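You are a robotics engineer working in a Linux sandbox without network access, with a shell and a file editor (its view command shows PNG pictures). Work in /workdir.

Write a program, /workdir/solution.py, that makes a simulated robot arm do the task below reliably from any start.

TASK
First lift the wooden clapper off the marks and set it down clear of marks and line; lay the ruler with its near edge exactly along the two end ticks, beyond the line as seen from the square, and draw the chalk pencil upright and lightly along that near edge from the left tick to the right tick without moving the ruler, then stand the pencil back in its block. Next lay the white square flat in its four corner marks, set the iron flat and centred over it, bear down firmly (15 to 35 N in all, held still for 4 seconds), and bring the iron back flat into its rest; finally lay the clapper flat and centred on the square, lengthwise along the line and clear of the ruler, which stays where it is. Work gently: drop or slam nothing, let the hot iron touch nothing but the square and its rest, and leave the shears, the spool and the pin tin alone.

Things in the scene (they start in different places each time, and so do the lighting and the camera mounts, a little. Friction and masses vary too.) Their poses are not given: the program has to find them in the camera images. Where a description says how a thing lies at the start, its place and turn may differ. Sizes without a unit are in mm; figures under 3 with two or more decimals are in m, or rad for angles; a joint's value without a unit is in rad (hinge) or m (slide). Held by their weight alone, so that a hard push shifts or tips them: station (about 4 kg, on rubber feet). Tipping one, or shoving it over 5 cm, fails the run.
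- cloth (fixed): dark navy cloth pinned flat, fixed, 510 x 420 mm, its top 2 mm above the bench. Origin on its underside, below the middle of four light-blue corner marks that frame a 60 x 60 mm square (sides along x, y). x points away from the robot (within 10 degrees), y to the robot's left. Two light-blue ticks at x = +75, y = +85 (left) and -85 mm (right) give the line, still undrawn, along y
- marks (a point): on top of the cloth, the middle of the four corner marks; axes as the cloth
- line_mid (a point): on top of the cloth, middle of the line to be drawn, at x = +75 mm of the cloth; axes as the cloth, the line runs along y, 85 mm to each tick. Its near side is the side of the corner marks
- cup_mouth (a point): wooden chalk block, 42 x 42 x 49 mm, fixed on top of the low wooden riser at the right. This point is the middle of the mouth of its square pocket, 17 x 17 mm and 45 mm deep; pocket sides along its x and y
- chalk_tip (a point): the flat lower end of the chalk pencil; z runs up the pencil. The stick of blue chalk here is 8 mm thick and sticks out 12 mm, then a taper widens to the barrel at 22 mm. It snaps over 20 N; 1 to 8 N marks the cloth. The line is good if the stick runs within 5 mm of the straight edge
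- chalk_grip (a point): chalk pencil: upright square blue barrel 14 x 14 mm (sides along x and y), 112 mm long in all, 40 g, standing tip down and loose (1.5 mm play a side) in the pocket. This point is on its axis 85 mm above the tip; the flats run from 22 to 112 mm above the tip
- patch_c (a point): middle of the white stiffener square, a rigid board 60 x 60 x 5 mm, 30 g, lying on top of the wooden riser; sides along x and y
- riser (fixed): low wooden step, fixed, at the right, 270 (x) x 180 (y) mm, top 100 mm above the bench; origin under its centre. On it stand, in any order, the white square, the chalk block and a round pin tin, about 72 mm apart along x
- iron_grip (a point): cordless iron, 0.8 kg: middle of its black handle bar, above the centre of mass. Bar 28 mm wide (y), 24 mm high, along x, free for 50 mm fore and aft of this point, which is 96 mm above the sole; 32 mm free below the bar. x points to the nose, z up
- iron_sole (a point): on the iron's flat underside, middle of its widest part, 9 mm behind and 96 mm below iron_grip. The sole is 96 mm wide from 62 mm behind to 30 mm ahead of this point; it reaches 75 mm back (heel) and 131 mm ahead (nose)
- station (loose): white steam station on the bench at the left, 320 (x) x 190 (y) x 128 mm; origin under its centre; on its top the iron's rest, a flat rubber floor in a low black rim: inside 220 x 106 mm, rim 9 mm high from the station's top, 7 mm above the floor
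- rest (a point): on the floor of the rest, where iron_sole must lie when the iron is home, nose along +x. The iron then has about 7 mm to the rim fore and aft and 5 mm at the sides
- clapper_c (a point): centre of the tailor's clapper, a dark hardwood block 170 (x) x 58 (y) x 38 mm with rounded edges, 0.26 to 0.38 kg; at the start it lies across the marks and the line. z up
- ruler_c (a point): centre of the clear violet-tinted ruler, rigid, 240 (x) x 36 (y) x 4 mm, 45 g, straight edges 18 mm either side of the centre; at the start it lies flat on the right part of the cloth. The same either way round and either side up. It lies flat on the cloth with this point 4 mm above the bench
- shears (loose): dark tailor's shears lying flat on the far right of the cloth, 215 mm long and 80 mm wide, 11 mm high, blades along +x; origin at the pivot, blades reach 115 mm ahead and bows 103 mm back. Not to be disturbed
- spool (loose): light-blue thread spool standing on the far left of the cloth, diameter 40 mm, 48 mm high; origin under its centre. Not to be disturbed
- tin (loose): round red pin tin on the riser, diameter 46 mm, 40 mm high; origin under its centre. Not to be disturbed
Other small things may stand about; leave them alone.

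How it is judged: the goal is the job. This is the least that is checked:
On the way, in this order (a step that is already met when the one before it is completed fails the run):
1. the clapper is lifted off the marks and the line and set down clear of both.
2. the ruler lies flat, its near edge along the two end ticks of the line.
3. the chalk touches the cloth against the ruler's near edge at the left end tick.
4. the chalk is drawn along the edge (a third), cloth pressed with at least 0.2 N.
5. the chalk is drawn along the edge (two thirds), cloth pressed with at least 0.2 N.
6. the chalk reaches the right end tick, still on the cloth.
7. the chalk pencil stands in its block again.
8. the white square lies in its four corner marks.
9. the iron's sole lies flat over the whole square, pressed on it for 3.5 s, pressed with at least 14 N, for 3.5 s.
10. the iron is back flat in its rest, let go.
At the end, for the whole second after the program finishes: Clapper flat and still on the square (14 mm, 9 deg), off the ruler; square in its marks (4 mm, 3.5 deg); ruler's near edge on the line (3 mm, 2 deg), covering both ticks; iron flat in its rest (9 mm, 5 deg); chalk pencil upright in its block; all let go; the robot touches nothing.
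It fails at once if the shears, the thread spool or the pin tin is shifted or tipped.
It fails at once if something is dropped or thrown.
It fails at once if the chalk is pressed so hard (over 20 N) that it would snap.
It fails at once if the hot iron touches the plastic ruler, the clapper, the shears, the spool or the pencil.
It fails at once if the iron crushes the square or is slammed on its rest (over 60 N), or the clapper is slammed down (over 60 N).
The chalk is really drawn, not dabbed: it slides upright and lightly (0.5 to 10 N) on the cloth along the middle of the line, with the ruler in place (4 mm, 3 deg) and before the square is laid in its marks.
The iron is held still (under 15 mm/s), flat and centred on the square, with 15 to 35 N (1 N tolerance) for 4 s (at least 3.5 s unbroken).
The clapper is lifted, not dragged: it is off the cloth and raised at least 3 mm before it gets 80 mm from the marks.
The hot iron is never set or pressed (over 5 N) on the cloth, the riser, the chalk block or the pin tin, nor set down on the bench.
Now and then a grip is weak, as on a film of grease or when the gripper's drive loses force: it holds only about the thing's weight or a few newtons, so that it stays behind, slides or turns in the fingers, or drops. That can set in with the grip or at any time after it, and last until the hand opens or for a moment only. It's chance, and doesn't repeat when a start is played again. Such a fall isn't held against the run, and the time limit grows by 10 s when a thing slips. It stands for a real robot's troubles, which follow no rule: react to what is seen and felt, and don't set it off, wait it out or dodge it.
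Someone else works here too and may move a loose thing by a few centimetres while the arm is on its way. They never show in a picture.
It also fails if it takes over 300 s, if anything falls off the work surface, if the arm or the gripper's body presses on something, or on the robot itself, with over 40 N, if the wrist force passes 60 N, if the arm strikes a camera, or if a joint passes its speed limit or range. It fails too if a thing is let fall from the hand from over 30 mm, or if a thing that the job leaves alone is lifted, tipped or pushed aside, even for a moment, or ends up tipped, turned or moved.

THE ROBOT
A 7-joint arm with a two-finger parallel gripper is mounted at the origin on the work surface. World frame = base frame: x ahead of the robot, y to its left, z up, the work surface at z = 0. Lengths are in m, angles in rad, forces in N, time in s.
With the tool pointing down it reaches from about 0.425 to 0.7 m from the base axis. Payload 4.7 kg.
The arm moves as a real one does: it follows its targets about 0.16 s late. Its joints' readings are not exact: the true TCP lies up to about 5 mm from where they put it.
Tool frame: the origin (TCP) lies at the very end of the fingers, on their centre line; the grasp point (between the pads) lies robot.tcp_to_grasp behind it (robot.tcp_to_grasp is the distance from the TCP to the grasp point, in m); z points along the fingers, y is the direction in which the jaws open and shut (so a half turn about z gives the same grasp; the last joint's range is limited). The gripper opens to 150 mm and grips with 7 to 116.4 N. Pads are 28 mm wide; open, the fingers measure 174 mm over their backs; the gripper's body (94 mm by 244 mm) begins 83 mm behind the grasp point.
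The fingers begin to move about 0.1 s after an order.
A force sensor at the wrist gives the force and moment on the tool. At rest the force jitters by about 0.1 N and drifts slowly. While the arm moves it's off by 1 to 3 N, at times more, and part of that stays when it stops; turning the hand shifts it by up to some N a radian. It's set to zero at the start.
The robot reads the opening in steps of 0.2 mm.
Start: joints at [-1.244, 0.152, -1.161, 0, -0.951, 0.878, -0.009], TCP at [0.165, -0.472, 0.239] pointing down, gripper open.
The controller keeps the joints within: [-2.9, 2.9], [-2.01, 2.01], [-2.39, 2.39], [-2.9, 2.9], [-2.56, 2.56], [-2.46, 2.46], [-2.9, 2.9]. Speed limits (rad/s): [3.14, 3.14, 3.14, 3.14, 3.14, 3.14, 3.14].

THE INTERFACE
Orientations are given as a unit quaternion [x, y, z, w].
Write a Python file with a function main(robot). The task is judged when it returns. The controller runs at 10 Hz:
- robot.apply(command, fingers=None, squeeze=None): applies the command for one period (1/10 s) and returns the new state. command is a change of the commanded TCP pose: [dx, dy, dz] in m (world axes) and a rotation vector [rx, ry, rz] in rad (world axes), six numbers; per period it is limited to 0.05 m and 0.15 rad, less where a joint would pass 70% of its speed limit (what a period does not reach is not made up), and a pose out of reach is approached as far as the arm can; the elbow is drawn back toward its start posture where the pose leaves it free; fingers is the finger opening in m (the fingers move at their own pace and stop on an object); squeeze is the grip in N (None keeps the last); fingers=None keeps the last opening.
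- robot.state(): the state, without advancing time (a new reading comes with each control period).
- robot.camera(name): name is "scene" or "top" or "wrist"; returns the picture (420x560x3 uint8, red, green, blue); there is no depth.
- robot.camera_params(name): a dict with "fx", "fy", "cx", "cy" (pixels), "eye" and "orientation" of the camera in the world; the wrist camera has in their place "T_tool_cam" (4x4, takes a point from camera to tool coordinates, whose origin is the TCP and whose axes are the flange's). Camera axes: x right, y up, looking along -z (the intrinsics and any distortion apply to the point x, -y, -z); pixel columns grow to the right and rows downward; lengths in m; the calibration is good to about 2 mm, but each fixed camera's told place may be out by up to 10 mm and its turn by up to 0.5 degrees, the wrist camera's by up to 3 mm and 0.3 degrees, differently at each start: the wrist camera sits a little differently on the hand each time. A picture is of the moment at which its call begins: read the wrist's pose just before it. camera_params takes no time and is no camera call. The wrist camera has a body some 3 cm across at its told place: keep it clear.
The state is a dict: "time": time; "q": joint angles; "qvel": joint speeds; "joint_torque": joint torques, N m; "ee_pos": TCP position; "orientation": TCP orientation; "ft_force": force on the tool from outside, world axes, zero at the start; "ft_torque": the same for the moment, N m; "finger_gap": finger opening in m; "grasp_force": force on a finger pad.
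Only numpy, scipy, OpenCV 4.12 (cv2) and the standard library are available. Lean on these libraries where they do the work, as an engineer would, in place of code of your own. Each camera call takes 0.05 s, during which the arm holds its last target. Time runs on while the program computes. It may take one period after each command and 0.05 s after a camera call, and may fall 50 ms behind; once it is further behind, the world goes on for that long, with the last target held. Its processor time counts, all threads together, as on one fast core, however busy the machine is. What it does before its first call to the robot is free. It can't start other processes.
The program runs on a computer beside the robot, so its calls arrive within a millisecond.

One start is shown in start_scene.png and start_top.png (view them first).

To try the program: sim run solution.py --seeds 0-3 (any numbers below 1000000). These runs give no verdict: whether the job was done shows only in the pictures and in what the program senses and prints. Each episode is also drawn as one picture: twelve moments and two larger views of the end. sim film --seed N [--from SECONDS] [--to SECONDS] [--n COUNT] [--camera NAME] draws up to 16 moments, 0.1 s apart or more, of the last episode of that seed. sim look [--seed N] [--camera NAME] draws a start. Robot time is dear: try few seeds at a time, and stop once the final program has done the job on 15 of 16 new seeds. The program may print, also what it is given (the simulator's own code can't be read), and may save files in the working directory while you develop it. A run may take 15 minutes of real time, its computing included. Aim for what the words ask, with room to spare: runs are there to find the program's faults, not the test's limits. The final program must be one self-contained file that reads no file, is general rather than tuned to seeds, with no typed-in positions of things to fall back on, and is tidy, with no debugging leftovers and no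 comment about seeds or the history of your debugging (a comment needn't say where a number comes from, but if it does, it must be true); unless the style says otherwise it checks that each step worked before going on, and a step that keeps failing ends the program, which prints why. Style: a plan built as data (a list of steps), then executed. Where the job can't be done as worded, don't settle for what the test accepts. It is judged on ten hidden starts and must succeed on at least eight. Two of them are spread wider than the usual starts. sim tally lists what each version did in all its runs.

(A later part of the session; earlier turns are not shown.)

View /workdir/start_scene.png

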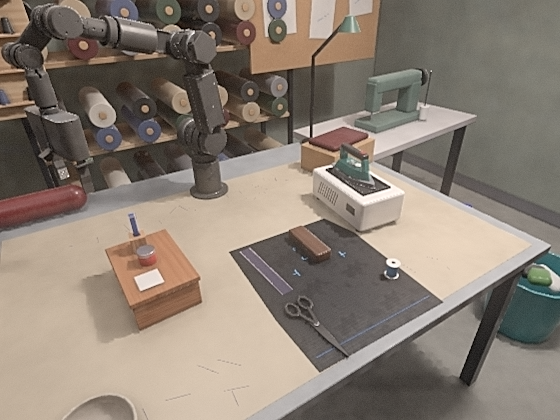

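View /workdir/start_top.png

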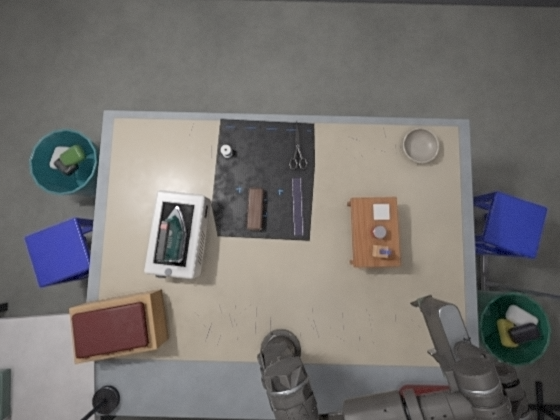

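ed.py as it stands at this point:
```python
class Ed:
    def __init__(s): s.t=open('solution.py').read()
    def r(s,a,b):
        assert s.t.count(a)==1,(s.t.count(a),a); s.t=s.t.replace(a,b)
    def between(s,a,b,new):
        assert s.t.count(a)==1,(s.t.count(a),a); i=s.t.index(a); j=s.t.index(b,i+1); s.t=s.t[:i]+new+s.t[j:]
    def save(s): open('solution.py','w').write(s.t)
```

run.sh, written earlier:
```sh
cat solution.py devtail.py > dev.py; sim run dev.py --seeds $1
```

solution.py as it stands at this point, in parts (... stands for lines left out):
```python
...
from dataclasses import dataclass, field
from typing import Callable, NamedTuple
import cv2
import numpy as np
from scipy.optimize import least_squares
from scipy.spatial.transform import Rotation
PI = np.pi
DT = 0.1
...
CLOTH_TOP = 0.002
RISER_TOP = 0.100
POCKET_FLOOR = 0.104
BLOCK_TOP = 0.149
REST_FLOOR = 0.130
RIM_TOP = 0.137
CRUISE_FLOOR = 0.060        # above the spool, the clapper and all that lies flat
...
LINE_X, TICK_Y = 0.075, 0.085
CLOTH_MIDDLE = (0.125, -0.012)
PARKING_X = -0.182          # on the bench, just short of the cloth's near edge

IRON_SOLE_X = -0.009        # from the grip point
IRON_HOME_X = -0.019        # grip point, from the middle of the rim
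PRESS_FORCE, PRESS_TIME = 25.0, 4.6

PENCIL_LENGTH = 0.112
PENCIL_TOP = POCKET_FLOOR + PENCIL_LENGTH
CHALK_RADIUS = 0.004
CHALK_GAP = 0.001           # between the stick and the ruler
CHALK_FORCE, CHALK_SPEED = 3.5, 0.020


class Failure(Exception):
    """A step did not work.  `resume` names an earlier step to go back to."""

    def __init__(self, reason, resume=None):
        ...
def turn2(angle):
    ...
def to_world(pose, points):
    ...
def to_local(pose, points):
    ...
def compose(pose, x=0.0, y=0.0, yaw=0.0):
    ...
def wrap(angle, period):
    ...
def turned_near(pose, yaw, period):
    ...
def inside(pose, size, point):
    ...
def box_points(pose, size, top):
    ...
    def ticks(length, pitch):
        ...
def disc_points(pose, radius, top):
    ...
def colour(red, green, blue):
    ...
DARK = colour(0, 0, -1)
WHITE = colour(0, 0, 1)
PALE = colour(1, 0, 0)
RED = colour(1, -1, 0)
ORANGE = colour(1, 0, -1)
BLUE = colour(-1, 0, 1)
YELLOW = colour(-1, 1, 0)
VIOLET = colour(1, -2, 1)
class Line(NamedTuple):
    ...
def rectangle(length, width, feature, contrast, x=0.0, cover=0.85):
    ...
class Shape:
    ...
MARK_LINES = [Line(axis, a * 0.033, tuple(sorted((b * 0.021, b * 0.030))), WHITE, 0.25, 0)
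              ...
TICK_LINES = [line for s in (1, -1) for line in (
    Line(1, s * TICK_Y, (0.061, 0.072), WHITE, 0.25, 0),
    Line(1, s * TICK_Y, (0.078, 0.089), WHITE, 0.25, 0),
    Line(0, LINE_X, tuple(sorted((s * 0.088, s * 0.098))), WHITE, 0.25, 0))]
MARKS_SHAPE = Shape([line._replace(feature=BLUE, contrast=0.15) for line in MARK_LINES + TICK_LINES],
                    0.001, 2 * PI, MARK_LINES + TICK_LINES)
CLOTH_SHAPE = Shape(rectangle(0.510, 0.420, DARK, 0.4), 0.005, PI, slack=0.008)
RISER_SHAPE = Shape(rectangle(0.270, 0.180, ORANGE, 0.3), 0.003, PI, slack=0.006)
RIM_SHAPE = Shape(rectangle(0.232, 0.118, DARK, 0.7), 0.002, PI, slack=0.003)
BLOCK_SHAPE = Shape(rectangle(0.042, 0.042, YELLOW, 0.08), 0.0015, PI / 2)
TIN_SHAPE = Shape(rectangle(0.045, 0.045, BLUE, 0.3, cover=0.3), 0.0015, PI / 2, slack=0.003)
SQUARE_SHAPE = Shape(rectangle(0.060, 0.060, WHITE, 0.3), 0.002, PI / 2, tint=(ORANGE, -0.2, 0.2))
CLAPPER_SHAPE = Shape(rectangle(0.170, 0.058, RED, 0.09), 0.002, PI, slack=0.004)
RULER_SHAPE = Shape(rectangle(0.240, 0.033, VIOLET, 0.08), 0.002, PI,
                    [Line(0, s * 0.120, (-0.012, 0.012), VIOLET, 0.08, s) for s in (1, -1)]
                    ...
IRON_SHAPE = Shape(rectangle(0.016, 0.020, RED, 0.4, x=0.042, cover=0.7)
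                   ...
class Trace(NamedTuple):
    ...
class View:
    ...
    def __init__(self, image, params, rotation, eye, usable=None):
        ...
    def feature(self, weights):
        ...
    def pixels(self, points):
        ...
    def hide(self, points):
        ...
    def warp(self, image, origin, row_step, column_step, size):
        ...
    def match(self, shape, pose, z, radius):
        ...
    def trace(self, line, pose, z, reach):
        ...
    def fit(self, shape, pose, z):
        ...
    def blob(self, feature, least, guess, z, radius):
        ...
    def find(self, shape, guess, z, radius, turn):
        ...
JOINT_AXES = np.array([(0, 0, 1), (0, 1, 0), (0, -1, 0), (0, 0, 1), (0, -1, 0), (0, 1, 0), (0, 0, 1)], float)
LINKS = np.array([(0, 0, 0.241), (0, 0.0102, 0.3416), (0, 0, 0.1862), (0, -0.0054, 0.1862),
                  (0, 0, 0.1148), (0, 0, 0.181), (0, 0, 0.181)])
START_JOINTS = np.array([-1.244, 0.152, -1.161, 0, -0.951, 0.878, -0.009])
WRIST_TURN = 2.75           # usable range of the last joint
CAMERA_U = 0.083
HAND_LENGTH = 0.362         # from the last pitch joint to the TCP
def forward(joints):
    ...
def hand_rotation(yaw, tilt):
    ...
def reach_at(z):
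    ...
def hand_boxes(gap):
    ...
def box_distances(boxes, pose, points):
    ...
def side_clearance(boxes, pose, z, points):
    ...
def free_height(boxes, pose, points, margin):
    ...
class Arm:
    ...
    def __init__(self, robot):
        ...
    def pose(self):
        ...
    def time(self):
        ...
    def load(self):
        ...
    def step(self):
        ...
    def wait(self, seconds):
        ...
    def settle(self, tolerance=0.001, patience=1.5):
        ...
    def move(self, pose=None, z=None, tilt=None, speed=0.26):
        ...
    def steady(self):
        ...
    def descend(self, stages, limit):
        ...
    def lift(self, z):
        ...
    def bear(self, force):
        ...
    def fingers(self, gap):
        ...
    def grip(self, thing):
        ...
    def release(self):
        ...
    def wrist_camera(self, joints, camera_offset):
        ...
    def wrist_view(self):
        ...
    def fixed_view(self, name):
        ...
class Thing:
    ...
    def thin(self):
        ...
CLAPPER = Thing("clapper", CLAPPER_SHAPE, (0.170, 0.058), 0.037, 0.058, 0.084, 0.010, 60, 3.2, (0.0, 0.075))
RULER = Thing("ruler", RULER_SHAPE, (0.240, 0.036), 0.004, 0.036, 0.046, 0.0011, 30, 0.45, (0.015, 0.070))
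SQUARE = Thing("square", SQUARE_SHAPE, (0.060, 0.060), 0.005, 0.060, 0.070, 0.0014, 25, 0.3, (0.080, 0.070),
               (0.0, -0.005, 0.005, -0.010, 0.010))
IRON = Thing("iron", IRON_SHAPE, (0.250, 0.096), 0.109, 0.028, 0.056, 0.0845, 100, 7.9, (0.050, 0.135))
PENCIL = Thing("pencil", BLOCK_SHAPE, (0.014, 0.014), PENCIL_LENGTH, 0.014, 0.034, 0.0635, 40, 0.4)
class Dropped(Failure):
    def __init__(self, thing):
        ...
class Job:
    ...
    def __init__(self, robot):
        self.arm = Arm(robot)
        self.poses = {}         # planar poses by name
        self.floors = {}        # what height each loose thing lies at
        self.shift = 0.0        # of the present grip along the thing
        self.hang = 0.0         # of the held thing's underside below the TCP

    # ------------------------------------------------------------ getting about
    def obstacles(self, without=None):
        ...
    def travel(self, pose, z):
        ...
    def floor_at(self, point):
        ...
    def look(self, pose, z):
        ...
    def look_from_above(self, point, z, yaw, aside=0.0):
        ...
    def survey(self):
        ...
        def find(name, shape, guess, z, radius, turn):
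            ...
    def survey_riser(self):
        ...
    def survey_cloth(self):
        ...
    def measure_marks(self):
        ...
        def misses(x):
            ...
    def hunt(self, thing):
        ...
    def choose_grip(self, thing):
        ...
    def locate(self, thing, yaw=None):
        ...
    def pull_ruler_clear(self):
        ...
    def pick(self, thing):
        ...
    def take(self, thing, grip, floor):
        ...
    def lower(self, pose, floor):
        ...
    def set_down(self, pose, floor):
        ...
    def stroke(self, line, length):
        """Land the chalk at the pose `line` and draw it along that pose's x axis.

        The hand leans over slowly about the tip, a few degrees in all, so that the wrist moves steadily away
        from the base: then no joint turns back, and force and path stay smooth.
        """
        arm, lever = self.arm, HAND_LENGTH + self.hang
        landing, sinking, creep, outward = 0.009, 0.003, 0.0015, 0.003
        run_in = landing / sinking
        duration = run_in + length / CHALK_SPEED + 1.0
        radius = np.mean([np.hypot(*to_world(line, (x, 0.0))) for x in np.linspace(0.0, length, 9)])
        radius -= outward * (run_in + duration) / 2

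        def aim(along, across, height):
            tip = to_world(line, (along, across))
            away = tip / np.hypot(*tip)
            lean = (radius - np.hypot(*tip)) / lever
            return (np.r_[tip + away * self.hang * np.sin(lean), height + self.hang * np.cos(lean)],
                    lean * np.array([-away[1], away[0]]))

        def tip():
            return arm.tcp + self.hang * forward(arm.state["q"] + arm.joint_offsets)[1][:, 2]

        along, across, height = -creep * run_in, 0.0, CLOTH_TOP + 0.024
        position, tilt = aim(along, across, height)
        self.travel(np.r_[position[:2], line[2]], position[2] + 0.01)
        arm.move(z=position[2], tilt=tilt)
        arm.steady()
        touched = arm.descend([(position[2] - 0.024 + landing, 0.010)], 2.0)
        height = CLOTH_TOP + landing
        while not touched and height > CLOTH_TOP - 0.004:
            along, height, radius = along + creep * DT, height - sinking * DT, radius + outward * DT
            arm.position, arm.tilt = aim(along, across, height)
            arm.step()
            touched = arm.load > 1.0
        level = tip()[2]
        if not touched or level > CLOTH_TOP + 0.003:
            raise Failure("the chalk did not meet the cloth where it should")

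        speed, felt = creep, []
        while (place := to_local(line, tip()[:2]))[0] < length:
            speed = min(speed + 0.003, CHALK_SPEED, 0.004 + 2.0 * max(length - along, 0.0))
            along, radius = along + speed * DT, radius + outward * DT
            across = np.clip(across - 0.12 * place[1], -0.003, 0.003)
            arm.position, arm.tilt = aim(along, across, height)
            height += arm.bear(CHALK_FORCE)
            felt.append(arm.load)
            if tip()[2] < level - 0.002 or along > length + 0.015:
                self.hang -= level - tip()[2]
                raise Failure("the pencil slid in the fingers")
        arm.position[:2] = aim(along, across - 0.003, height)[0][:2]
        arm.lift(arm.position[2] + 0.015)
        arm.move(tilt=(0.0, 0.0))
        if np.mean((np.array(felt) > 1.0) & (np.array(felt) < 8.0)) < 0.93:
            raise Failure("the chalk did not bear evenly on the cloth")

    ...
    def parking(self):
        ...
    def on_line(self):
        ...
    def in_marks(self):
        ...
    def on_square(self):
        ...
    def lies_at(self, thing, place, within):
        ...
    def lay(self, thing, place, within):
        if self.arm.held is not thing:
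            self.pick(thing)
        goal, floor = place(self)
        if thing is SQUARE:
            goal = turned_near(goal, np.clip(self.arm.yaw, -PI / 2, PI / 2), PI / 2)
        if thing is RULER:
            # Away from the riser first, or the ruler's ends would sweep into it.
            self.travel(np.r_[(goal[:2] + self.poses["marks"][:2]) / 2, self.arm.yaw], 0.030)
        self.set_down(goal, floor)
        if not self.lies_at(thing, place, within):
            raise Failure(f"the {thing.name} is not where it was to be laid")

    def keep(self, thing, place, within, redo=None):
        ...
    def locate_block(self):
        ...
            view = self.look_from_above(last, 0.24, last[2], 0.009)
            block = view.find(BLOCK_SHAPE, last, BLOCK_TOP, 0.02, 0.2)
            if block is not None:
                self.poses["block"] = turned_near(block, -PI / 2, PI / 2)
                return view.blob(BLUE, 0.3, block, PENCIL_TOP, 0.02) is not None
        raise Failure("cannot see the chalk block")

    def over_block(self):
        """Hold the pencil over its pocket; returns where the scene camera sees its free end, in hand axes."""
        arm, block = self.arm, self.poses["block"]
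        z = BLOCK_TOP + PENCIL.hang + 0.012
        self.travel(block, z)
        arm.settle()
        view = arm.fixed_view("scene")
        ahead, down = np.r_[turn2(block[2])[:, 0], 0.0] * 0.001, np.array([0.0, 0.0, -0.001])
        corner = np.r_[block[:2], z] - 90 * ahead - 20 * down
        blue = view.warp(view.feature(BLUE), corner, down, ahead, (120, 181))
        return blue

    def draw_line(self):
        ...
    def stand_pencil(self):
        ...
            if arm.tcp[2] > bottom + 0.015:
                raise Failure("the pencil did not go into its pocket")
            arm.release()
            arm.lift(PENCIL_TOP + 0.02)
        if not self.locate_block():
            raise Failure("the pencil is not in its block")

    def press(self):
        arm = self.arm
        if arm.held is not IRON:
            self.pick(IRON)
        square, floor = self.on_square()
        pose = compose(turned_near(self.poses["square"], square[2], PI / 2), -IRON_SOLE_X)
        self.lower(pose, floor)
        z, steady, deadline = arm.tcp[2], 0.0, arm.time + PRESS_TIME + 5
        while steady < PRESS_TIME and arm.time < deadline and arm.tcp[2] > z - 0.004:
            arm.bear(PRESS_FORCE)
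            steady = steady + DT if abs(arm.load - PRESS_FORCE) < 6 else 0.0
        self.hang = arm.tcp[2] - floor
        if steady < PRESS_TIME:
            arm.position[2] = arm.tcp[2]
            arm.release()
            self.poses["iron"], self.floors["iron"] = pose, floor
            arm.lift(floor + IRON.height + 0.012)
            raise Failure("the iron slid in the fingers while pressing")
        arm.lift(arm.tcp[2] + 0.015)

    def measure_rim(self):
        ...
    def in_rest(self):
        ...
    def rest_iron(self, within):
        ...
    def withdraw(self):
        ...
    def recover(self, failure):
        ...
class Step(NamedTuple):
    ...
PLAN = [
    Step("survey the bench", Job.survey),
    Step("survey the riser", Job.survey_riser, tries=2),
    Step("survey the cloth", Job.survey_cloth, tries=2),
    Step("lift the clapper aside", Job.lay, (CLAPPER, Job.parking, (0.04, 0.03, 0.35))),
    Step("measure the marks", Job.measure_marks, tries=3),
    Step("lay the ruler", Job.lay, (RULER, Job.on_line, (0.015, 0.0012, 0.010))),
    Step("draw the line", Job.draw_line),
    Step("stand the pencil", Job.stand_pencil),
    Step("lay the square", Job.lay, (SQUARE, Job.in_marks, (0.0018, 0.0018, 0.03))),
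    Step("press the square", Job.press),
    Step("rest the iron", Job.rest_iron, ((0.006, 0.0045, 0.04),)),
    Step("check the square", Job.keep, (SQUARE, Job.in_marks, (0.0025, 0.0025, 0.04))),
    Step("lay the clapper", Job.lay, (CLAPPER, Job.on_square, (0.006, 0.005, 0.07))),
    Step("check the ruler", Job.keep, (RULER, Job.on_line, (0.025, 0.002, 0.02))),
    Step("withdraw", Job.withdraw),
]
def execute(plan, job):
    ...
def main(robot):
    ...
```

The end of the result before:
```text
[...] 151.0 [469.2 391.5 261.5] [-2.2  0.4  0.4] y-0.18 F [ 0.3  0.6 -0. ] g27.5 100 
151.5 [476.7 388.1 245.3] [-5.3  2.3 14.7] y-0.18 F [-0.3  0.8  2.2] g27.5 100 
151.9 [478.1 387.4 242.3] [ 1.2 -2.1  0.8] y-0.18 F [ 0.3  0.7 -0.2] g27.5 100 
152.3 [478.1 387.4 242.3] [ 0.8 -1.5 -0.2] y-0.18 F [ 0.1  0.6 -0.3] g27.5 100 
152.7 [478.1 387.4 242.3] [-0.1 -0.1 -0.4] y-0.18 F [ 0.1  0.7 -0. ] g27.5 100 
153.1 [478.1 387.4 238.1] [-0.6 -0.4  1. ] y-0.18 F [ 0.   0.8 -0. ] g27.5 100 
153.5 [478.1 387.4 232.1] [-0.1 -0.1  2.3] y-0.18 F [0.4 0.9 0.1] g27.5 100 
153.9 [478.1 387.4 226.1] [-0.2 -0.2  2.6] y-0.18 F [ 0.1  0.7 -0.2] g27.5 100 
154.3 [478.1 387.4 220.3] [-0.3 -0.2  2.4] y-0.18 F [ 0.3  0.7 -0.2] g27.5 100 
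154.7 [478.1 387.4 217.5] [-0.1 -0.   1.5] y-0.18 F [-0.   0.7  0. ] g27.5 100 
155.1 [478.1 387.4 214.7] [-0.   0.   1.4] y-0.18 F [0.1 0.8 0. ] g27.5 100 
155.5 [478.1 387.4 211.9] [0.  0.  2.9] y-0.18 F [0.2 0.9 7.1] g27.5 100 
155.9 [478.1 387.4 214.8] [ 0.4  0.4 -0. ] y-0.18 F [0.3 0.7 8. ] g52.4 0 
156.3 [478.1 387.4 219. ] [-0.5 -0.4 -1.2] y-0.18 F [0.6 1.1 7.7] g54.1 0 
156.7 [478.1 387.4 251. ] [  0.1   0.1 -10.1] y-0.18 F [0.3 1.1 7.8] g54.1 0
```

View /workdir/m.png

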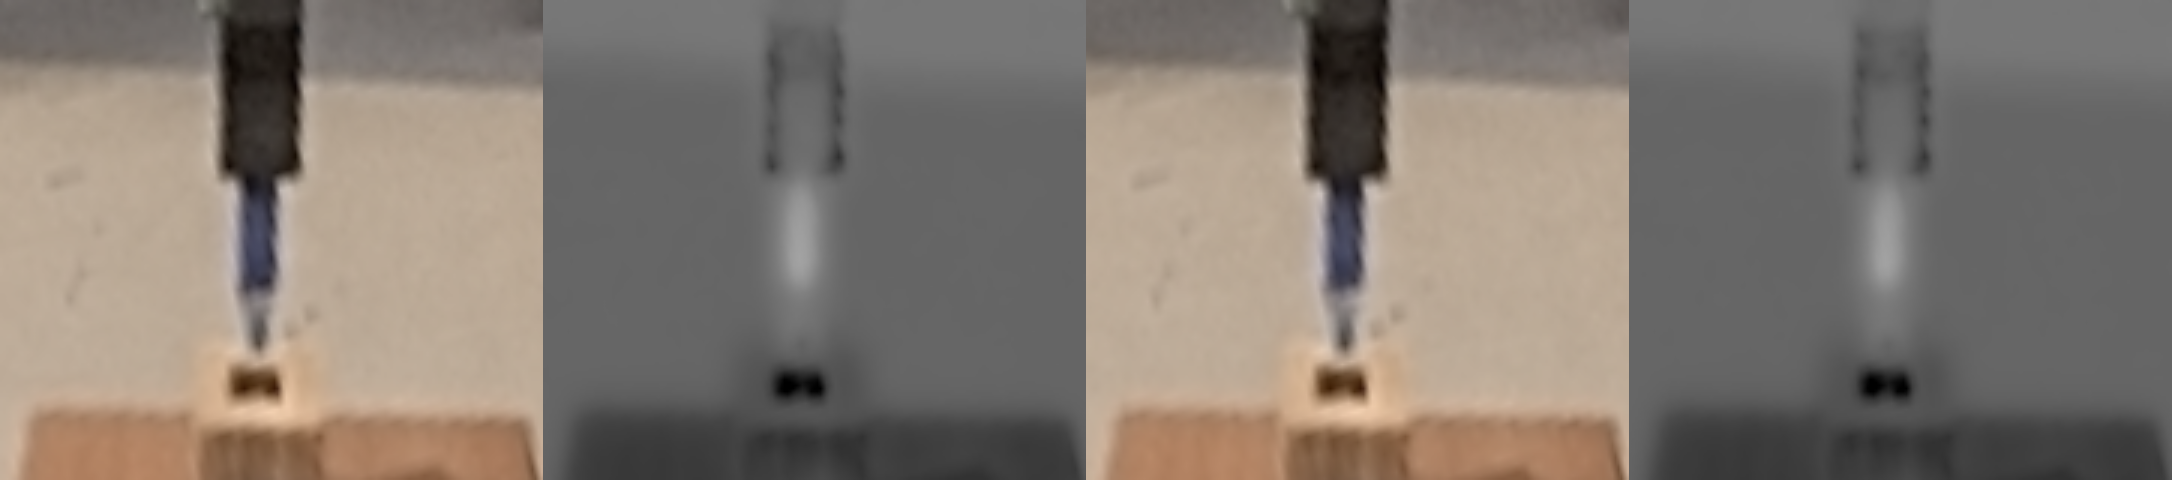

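```bash
cd /workdir; python3 - <<'E'
from ed import Ed
e=Ed()
e.r("CHALK_GAP = 0.001 ","CHALK_GAP = 0.0012")
e.r("0.009, 0.003, 0.0015, 0.003","0.009, 0.003, 0.0015, 0.0025")
e.r("duration = run_in + length / CHALK_SPEED + 1.0","duration = run_in + length / CHALK_SPEED + 2.0")
e.r("speed = min(speed + 0.003, CHALK_SPEED,","speed = min(speed + 0.0006, CHALK_SPEED,")
e.r("np.clip(across - 0.12 * place[1], -0.003, 0.003)","np.clip(across - 0.3 * place[1], -0.007, 0.007)")
e.r('''        if thing is SQUARE:
            goal = turned_near(goal, np.clip(self.arm.yaw, -PI / 2, PI / 2), PI / 2)
''','''        goal = turned_near(goal, np.clip(self.arm.yaw - 0.6, -PI / 2, PI / 2), thing.shape.period)
''')
e.between("    def over_block","    def press(",'''    def hold_pencil(self, turn):
        """Hold the pencil over its pocket, the hand leant to make up for a turn of the pencil in the fingers.

        Returns where the scene camera sees the barrel's free part (along the hand's u axis, and down), or None.
        """
        arm, block = self.arm, self.poses["block"]
        z, behind = BLOCK_TOP + PENCIL.hang + 0.012, arm.robot.tcp_to_grasp
        self.travel(compose(block, -behind * np.sin(turn)), z + behind * (1 - np.cos(turn)))
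        arm.move(tilt=turn * turn2(block[2])[:, 1])
        arm.settle()
        view = arm.fixed_view("scene")
        ahead, down = np.r_[turn2(block[2])[:, 0], 0.0] * 0.001, np.array([0.0, 0.0, -0.001])
        blue = view.warp(view.feature(BLUE), np.r_[block[:2], z] - 60 * ahead - 15 * down, down, ahead, (85, 121))
        if blue.max() < 0.1:
            return None
        _, labels = cv2.connectedComponents(np.uint8(blue > blue.max() / 2))
        weight = (labels == labels.flat[blue.argmax()]) * (blue - blue.max() / 2)
        return np.array([np.average(grid, weights=weight) for grid in np.indices(blue.shape)[::-1]]) * 0.001

    def return_pencil(self):
        """Stand the held pencil in its block; returns how far it had turned in the fingers."""
        arm, turn = self.arm, 0.0
        for _ in range(4):
            seen = self.hold_pencil(turn)
            if seen is None or self.upright is None or abs(seen[0] - self.upright[0]) < 0.0013:
                break
            ahead, down = seen - self.upright
            turn = np.clip(turn + np.arctan2(ahead, BARREL_LEVER + down), -0.7, 0.7)
        hang = PENCIL.hang if abs(turn) > 0.15 else self.hang
        hang += arm.position[2] - (BLOCK_TOP + PENCIL.hang + 0.012)
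        over, mouth, bottom = arm.pose, BLOCK_TOP + hang, POCKET_FLOOR + hang
        for aside in (0.0, 0.005, -0.005):
            arm.move(compose(over, aside))
            arm.steady()
            arm.descend([(mouth - 0.004, 0.007), (bottom + 0.006, 0.014), (bottom - 0.015, 0.006)], 3.0)
            if arm.tcp[2] < bottom + 0.02:
                arm.release()
                arm.lift(PENCIL_TOP + 0.02)
                arm.move(tilt=(0.0, 0.0))
                return turn
            arm.lift(max(mouth, arm.tcp[2]) + 0.010)
        raise Failure("the pencil did not go into its pocket")

    def draw_line(self):
        arm = self.arm
        if arm.held is PENCIL:
            self.return_pencil()
        arm.gap = PENCIL.opening
        if not self.locate_block():
            raise Failure("the pencil is not in its block")
        self.take(PENCIL, self.poses["block"], POCKET_FLOOR)
        arm.move(z=BLOCK_TOP + self.hang + 0.012, speed=0.05)
        self.upright = self.hold_pencil(0.0)
        ruler = turned_near(self.poses["ruler"], -PI / 2, PI)
        middle = to_local(ruler, to_world(self.poses["marks"], (LINE_X, 0.0)))[0]
        self.stroke(compose(ruler, middle - TICK_Y, -(RULER.width / 2 + CHALK_GAP + CHALK_RADIUS)), 2 * TICK_Y)

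    def stand_pencil(self):
        turn = self.return_pencil() if self.arm.held is PENCIL else 0.0
        if not self.locate_block():
            raise Failure("the pencil is not in its block")
        if abs(turn) > 0.07:
            raise Failure("the pencil had turned in the fingers while drawing", resume="draw the line")

''')
e.r("CHALK_RADIUS = 0.004\n","BARREL_LEVER = 0.038        # from the grasp point to the middle of the barrel's free part\nCHALK_RADIUS = 0.004\n")
e.r("        self.hang = 0.0         # of the held thing's underside below the TCP\n","        self.hang = 0.0         # of the held thing's underside below the TCP\n        self.upright = None     # where the scene camera saw the freshly gripped pencil\n")
e.save()
s=open('devtail.py').read()
s=s.replace("def _save","""_hp=Job.hold_pencil
def _hold(s,turn):
    r=_hp(s,turn); print('      pencil turn %.2f'%turn,None if r is None else (r*1e3).round(1)); return r
Job.hold_pencil=_hold
def _save""",1)
open('devtail.py','w').write(s)
E
time sh run.sh 10-13
```

```text
seed 10: ran (175.41 s, 1.41 s of it while the program computed)
  peaks (forces smoothed over 0.04 s; joint_speed as a share of its limit): {'wrist_N': 20.91, 'joint_speed': 0.47}
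  printed:
      0.0 s  survey the bench: done
      2.6 s  survey the riser: done
      4.7 s  survey the cloth: done
          clapper off mm [-0.5   1.63] deg -0.23
     21.7 s  lift the clapper aside: done
     40.4 s  measure the marks: done
          ruler off mm [ 0.01 -0.39] deg 0.10
     56.4 s  lay the ruler: done
          pencil turn 0.00 None
          stroke along -0.2..170.7 across -0.43..0.70 z 1.9..2.1 lean 2.7 F 2.5 3.5 4.2
     88.6 s  draw the line: done
          pencil turn 0.00 None
    101.7 s  stand the pencil: done
          square off mm [-0.31 -0.41] deg 0.14
    118.4 s  lay the square: done
    143.4 s  press the square: done
          iron off mm [-0.53 -0.72] deg 0.02
    153.0 s  rest the iron: done
          square off mm [-0.27 -0.36] deg 0.12
    155.9 s  check the square: done
          clapper off mm [0.7  0.28] deg -0.16
    171.9 s  lay the clapper: done
          ruler off mm [-1.5 -0.4] deg 0.07
    173.0 s  check the ruler: done
    174.1 s  withdraw: done
    The job is done.
    tag 69660
seed 11: ran (159.92 s, 1.87 s of it while the program computed)
  peaks (forces smoothed over 0.04 s; joint_speed as a share of its limit): {'wrist_N': 21.26, 'joint_speed': 0.53}
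  printed:
      0.0 s  survey the bench: done
      2.4 s  survey the riser: done
      4.5 s  survey the cloth: done
          clapper off mm [-0.52 -2.11] deg 0.21
     20.1 s  lift the clapper aside: done
     38.3 s  measure the marks: done
          ruler off mm [-0.39 -0.32] deg -0.01
     54.9 s  lay the ruler: done
          pencil turn 0.00 [70.4 37.9]
          stroke along 0.0..171.4 across -0.57..0.79 z 1.6..1.8 lean 1.8 F 2.7 3.5 4.3
     85.9 s  draw the line: done
          pencil turn 0.00 [70.3 38.9]
     98.9 s  stand the pencil: done
          square off mm [-0.08 -0.42] deg 0.19
    115.7 s  lay the square: done
    140.7 s  press the square: done
          miss RIM_SHAPE t=144.3
          miss RIM_SHAPE t=145.4
          miss RIM_SHAPE t=146.5
    146.4 s  rest the iron: cannot see the iron's rest
          miss RIM_SHAPE t=148.4
          miss RIM_SHAPE t=149.4
          miss RIM_SHAPE t=150.5
    150.5 s  rest the iron: cannot see the iron's rest
          miss RIM_SHAPE t=152.4
          miss RIM_SHAPE t=153.4
          miss RIM_SHAPE t=154.5
    154.5 s  rest the iron: cannot see the iron's rest
          miss RIM_SHAPE t=156.4
          miss RIM_SHAPE t=157.4
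          miss RIM_SHAPE t=158.5
    158.5 s  rest the iron: cannot see the iron's rest
    Giving up: 'rest the iron' failed 4 times, the last time because cannot see the iron's rest.
    tag 37331
seed 12: ran (179.26 s, 1.81 s of it while the program computed)
  peaks (forces smoothed over 0.04 s; joint_speed as a share of its limit): {'wrist_N': 20.88, 'joint_speed': 0.54}
  printed:
      0.0 s  survey the bench: done
      2.4 s  survey the riser: done
      4.6 s  survey the cloth: done
          clapper off mm [ 0.37 -0.35] deg -0.13
     20.2 s  lift the clapper aside: done
     39.2 s  measure the marks: done
          miss RULER_SHAPE t=55.5
          ruler off mm [ 0.12 -0.35] deg 0.01
     60.4 s  lay the ruler: done
          pencil turn 0.00 [59.5 52.5]
          stroke along -0.4..171.3 across -3.09..1.43 z 2.3..2.5 lean 4.6 F 2.7 3.5 4.1
     93.2 s  draw the line: done
          pencil turn 0.00 [59.9 53.3]
    106.6 s  stand the pencil: done
          square off mm [ 0.28 -0.32] deg -0.06
    122.0 s  lay the square: done
    146.4 s  press the square: done
          iron off mm [ 2.24 -1.12] deg 1.92
    156.3 s  rest the iron: done
          square off mm [ 0.36 -0.28] deg 0.06
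    159.6 s  check the square: done
          clapper off mm [-0.02  0.25] deg 0.08
    175.8 s  lay the clapper: done
          ruler off mm [-1.04 -0.24] deg 0.04
    176.9 s  check the ruler: done
    177.9 s  withdraw: done
    The job is done.
    tag 50031
seed 13: ran (169.1 s, 1.55 s of it while the program computed)
  peaks (forces smoothed over 0.04 s; joint_speed as a share of its limit): {'wrist_N': 21.28, 'joint_speed': 0.64}
  printed:
      0.0 s  survey the bench: done
      2.4 s  survey the riser: done
      4.4 s  survey the cloth: done
          clapper off mm [ 0.03 -2.42] deg -0.25
     20.1 s  lift the clapper aside: done
     38.4 s  measure the marks: done
          ruler off mm [ 0.78 -0.26] deg 0.05
     54.4 s  lay the ruler: done
          pencil turn 0.00 [57.2 40.3]
          stroke along 0.2..171.1 across -0.32..0.84 z 2.1..2.4 lean 2.6 F 2.5 3.4 4.1
     85.3 s  draw the line: done
          pencil turn 0.00 [57.4 42.7]
     97.8 s  stand the pencil: done
          square off mm [ 0.58 -0.35] deg -0.09
    113.2 s  lay the square: done
    136.8 s  press the square: done
          iron off mm [-0.26 -0.58] deg -0.34
    146.5 s  rest the iron: done
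          square off mm [ 0.57 -0.4 ] deg 0.01
    149.9 s  check the square: done
          clapper off mm [ 0.68 -0.06] deg -0.04
    165.6 s  lay the clapper: done
          ruler off mm [-1.27 -0.4 ] deg 0.03
    166.7 s  check the ruler: done
    167.7 s  withdraw: done
    The job is done.
    tag 66780
seed 10 drawn, picture: /workdir/pics/film_10_10.png
seed 11 drawn, picture: /workdir/pics/film_10_11.png
seed 12 drawn, picture: /workdir/pics/film_10_12.png
seed 13 drawn, picture: /workdir/pics/film_10_13.png
4 run

real	3m28.183s
user	0m0.029s
sys	0m0.019s
```

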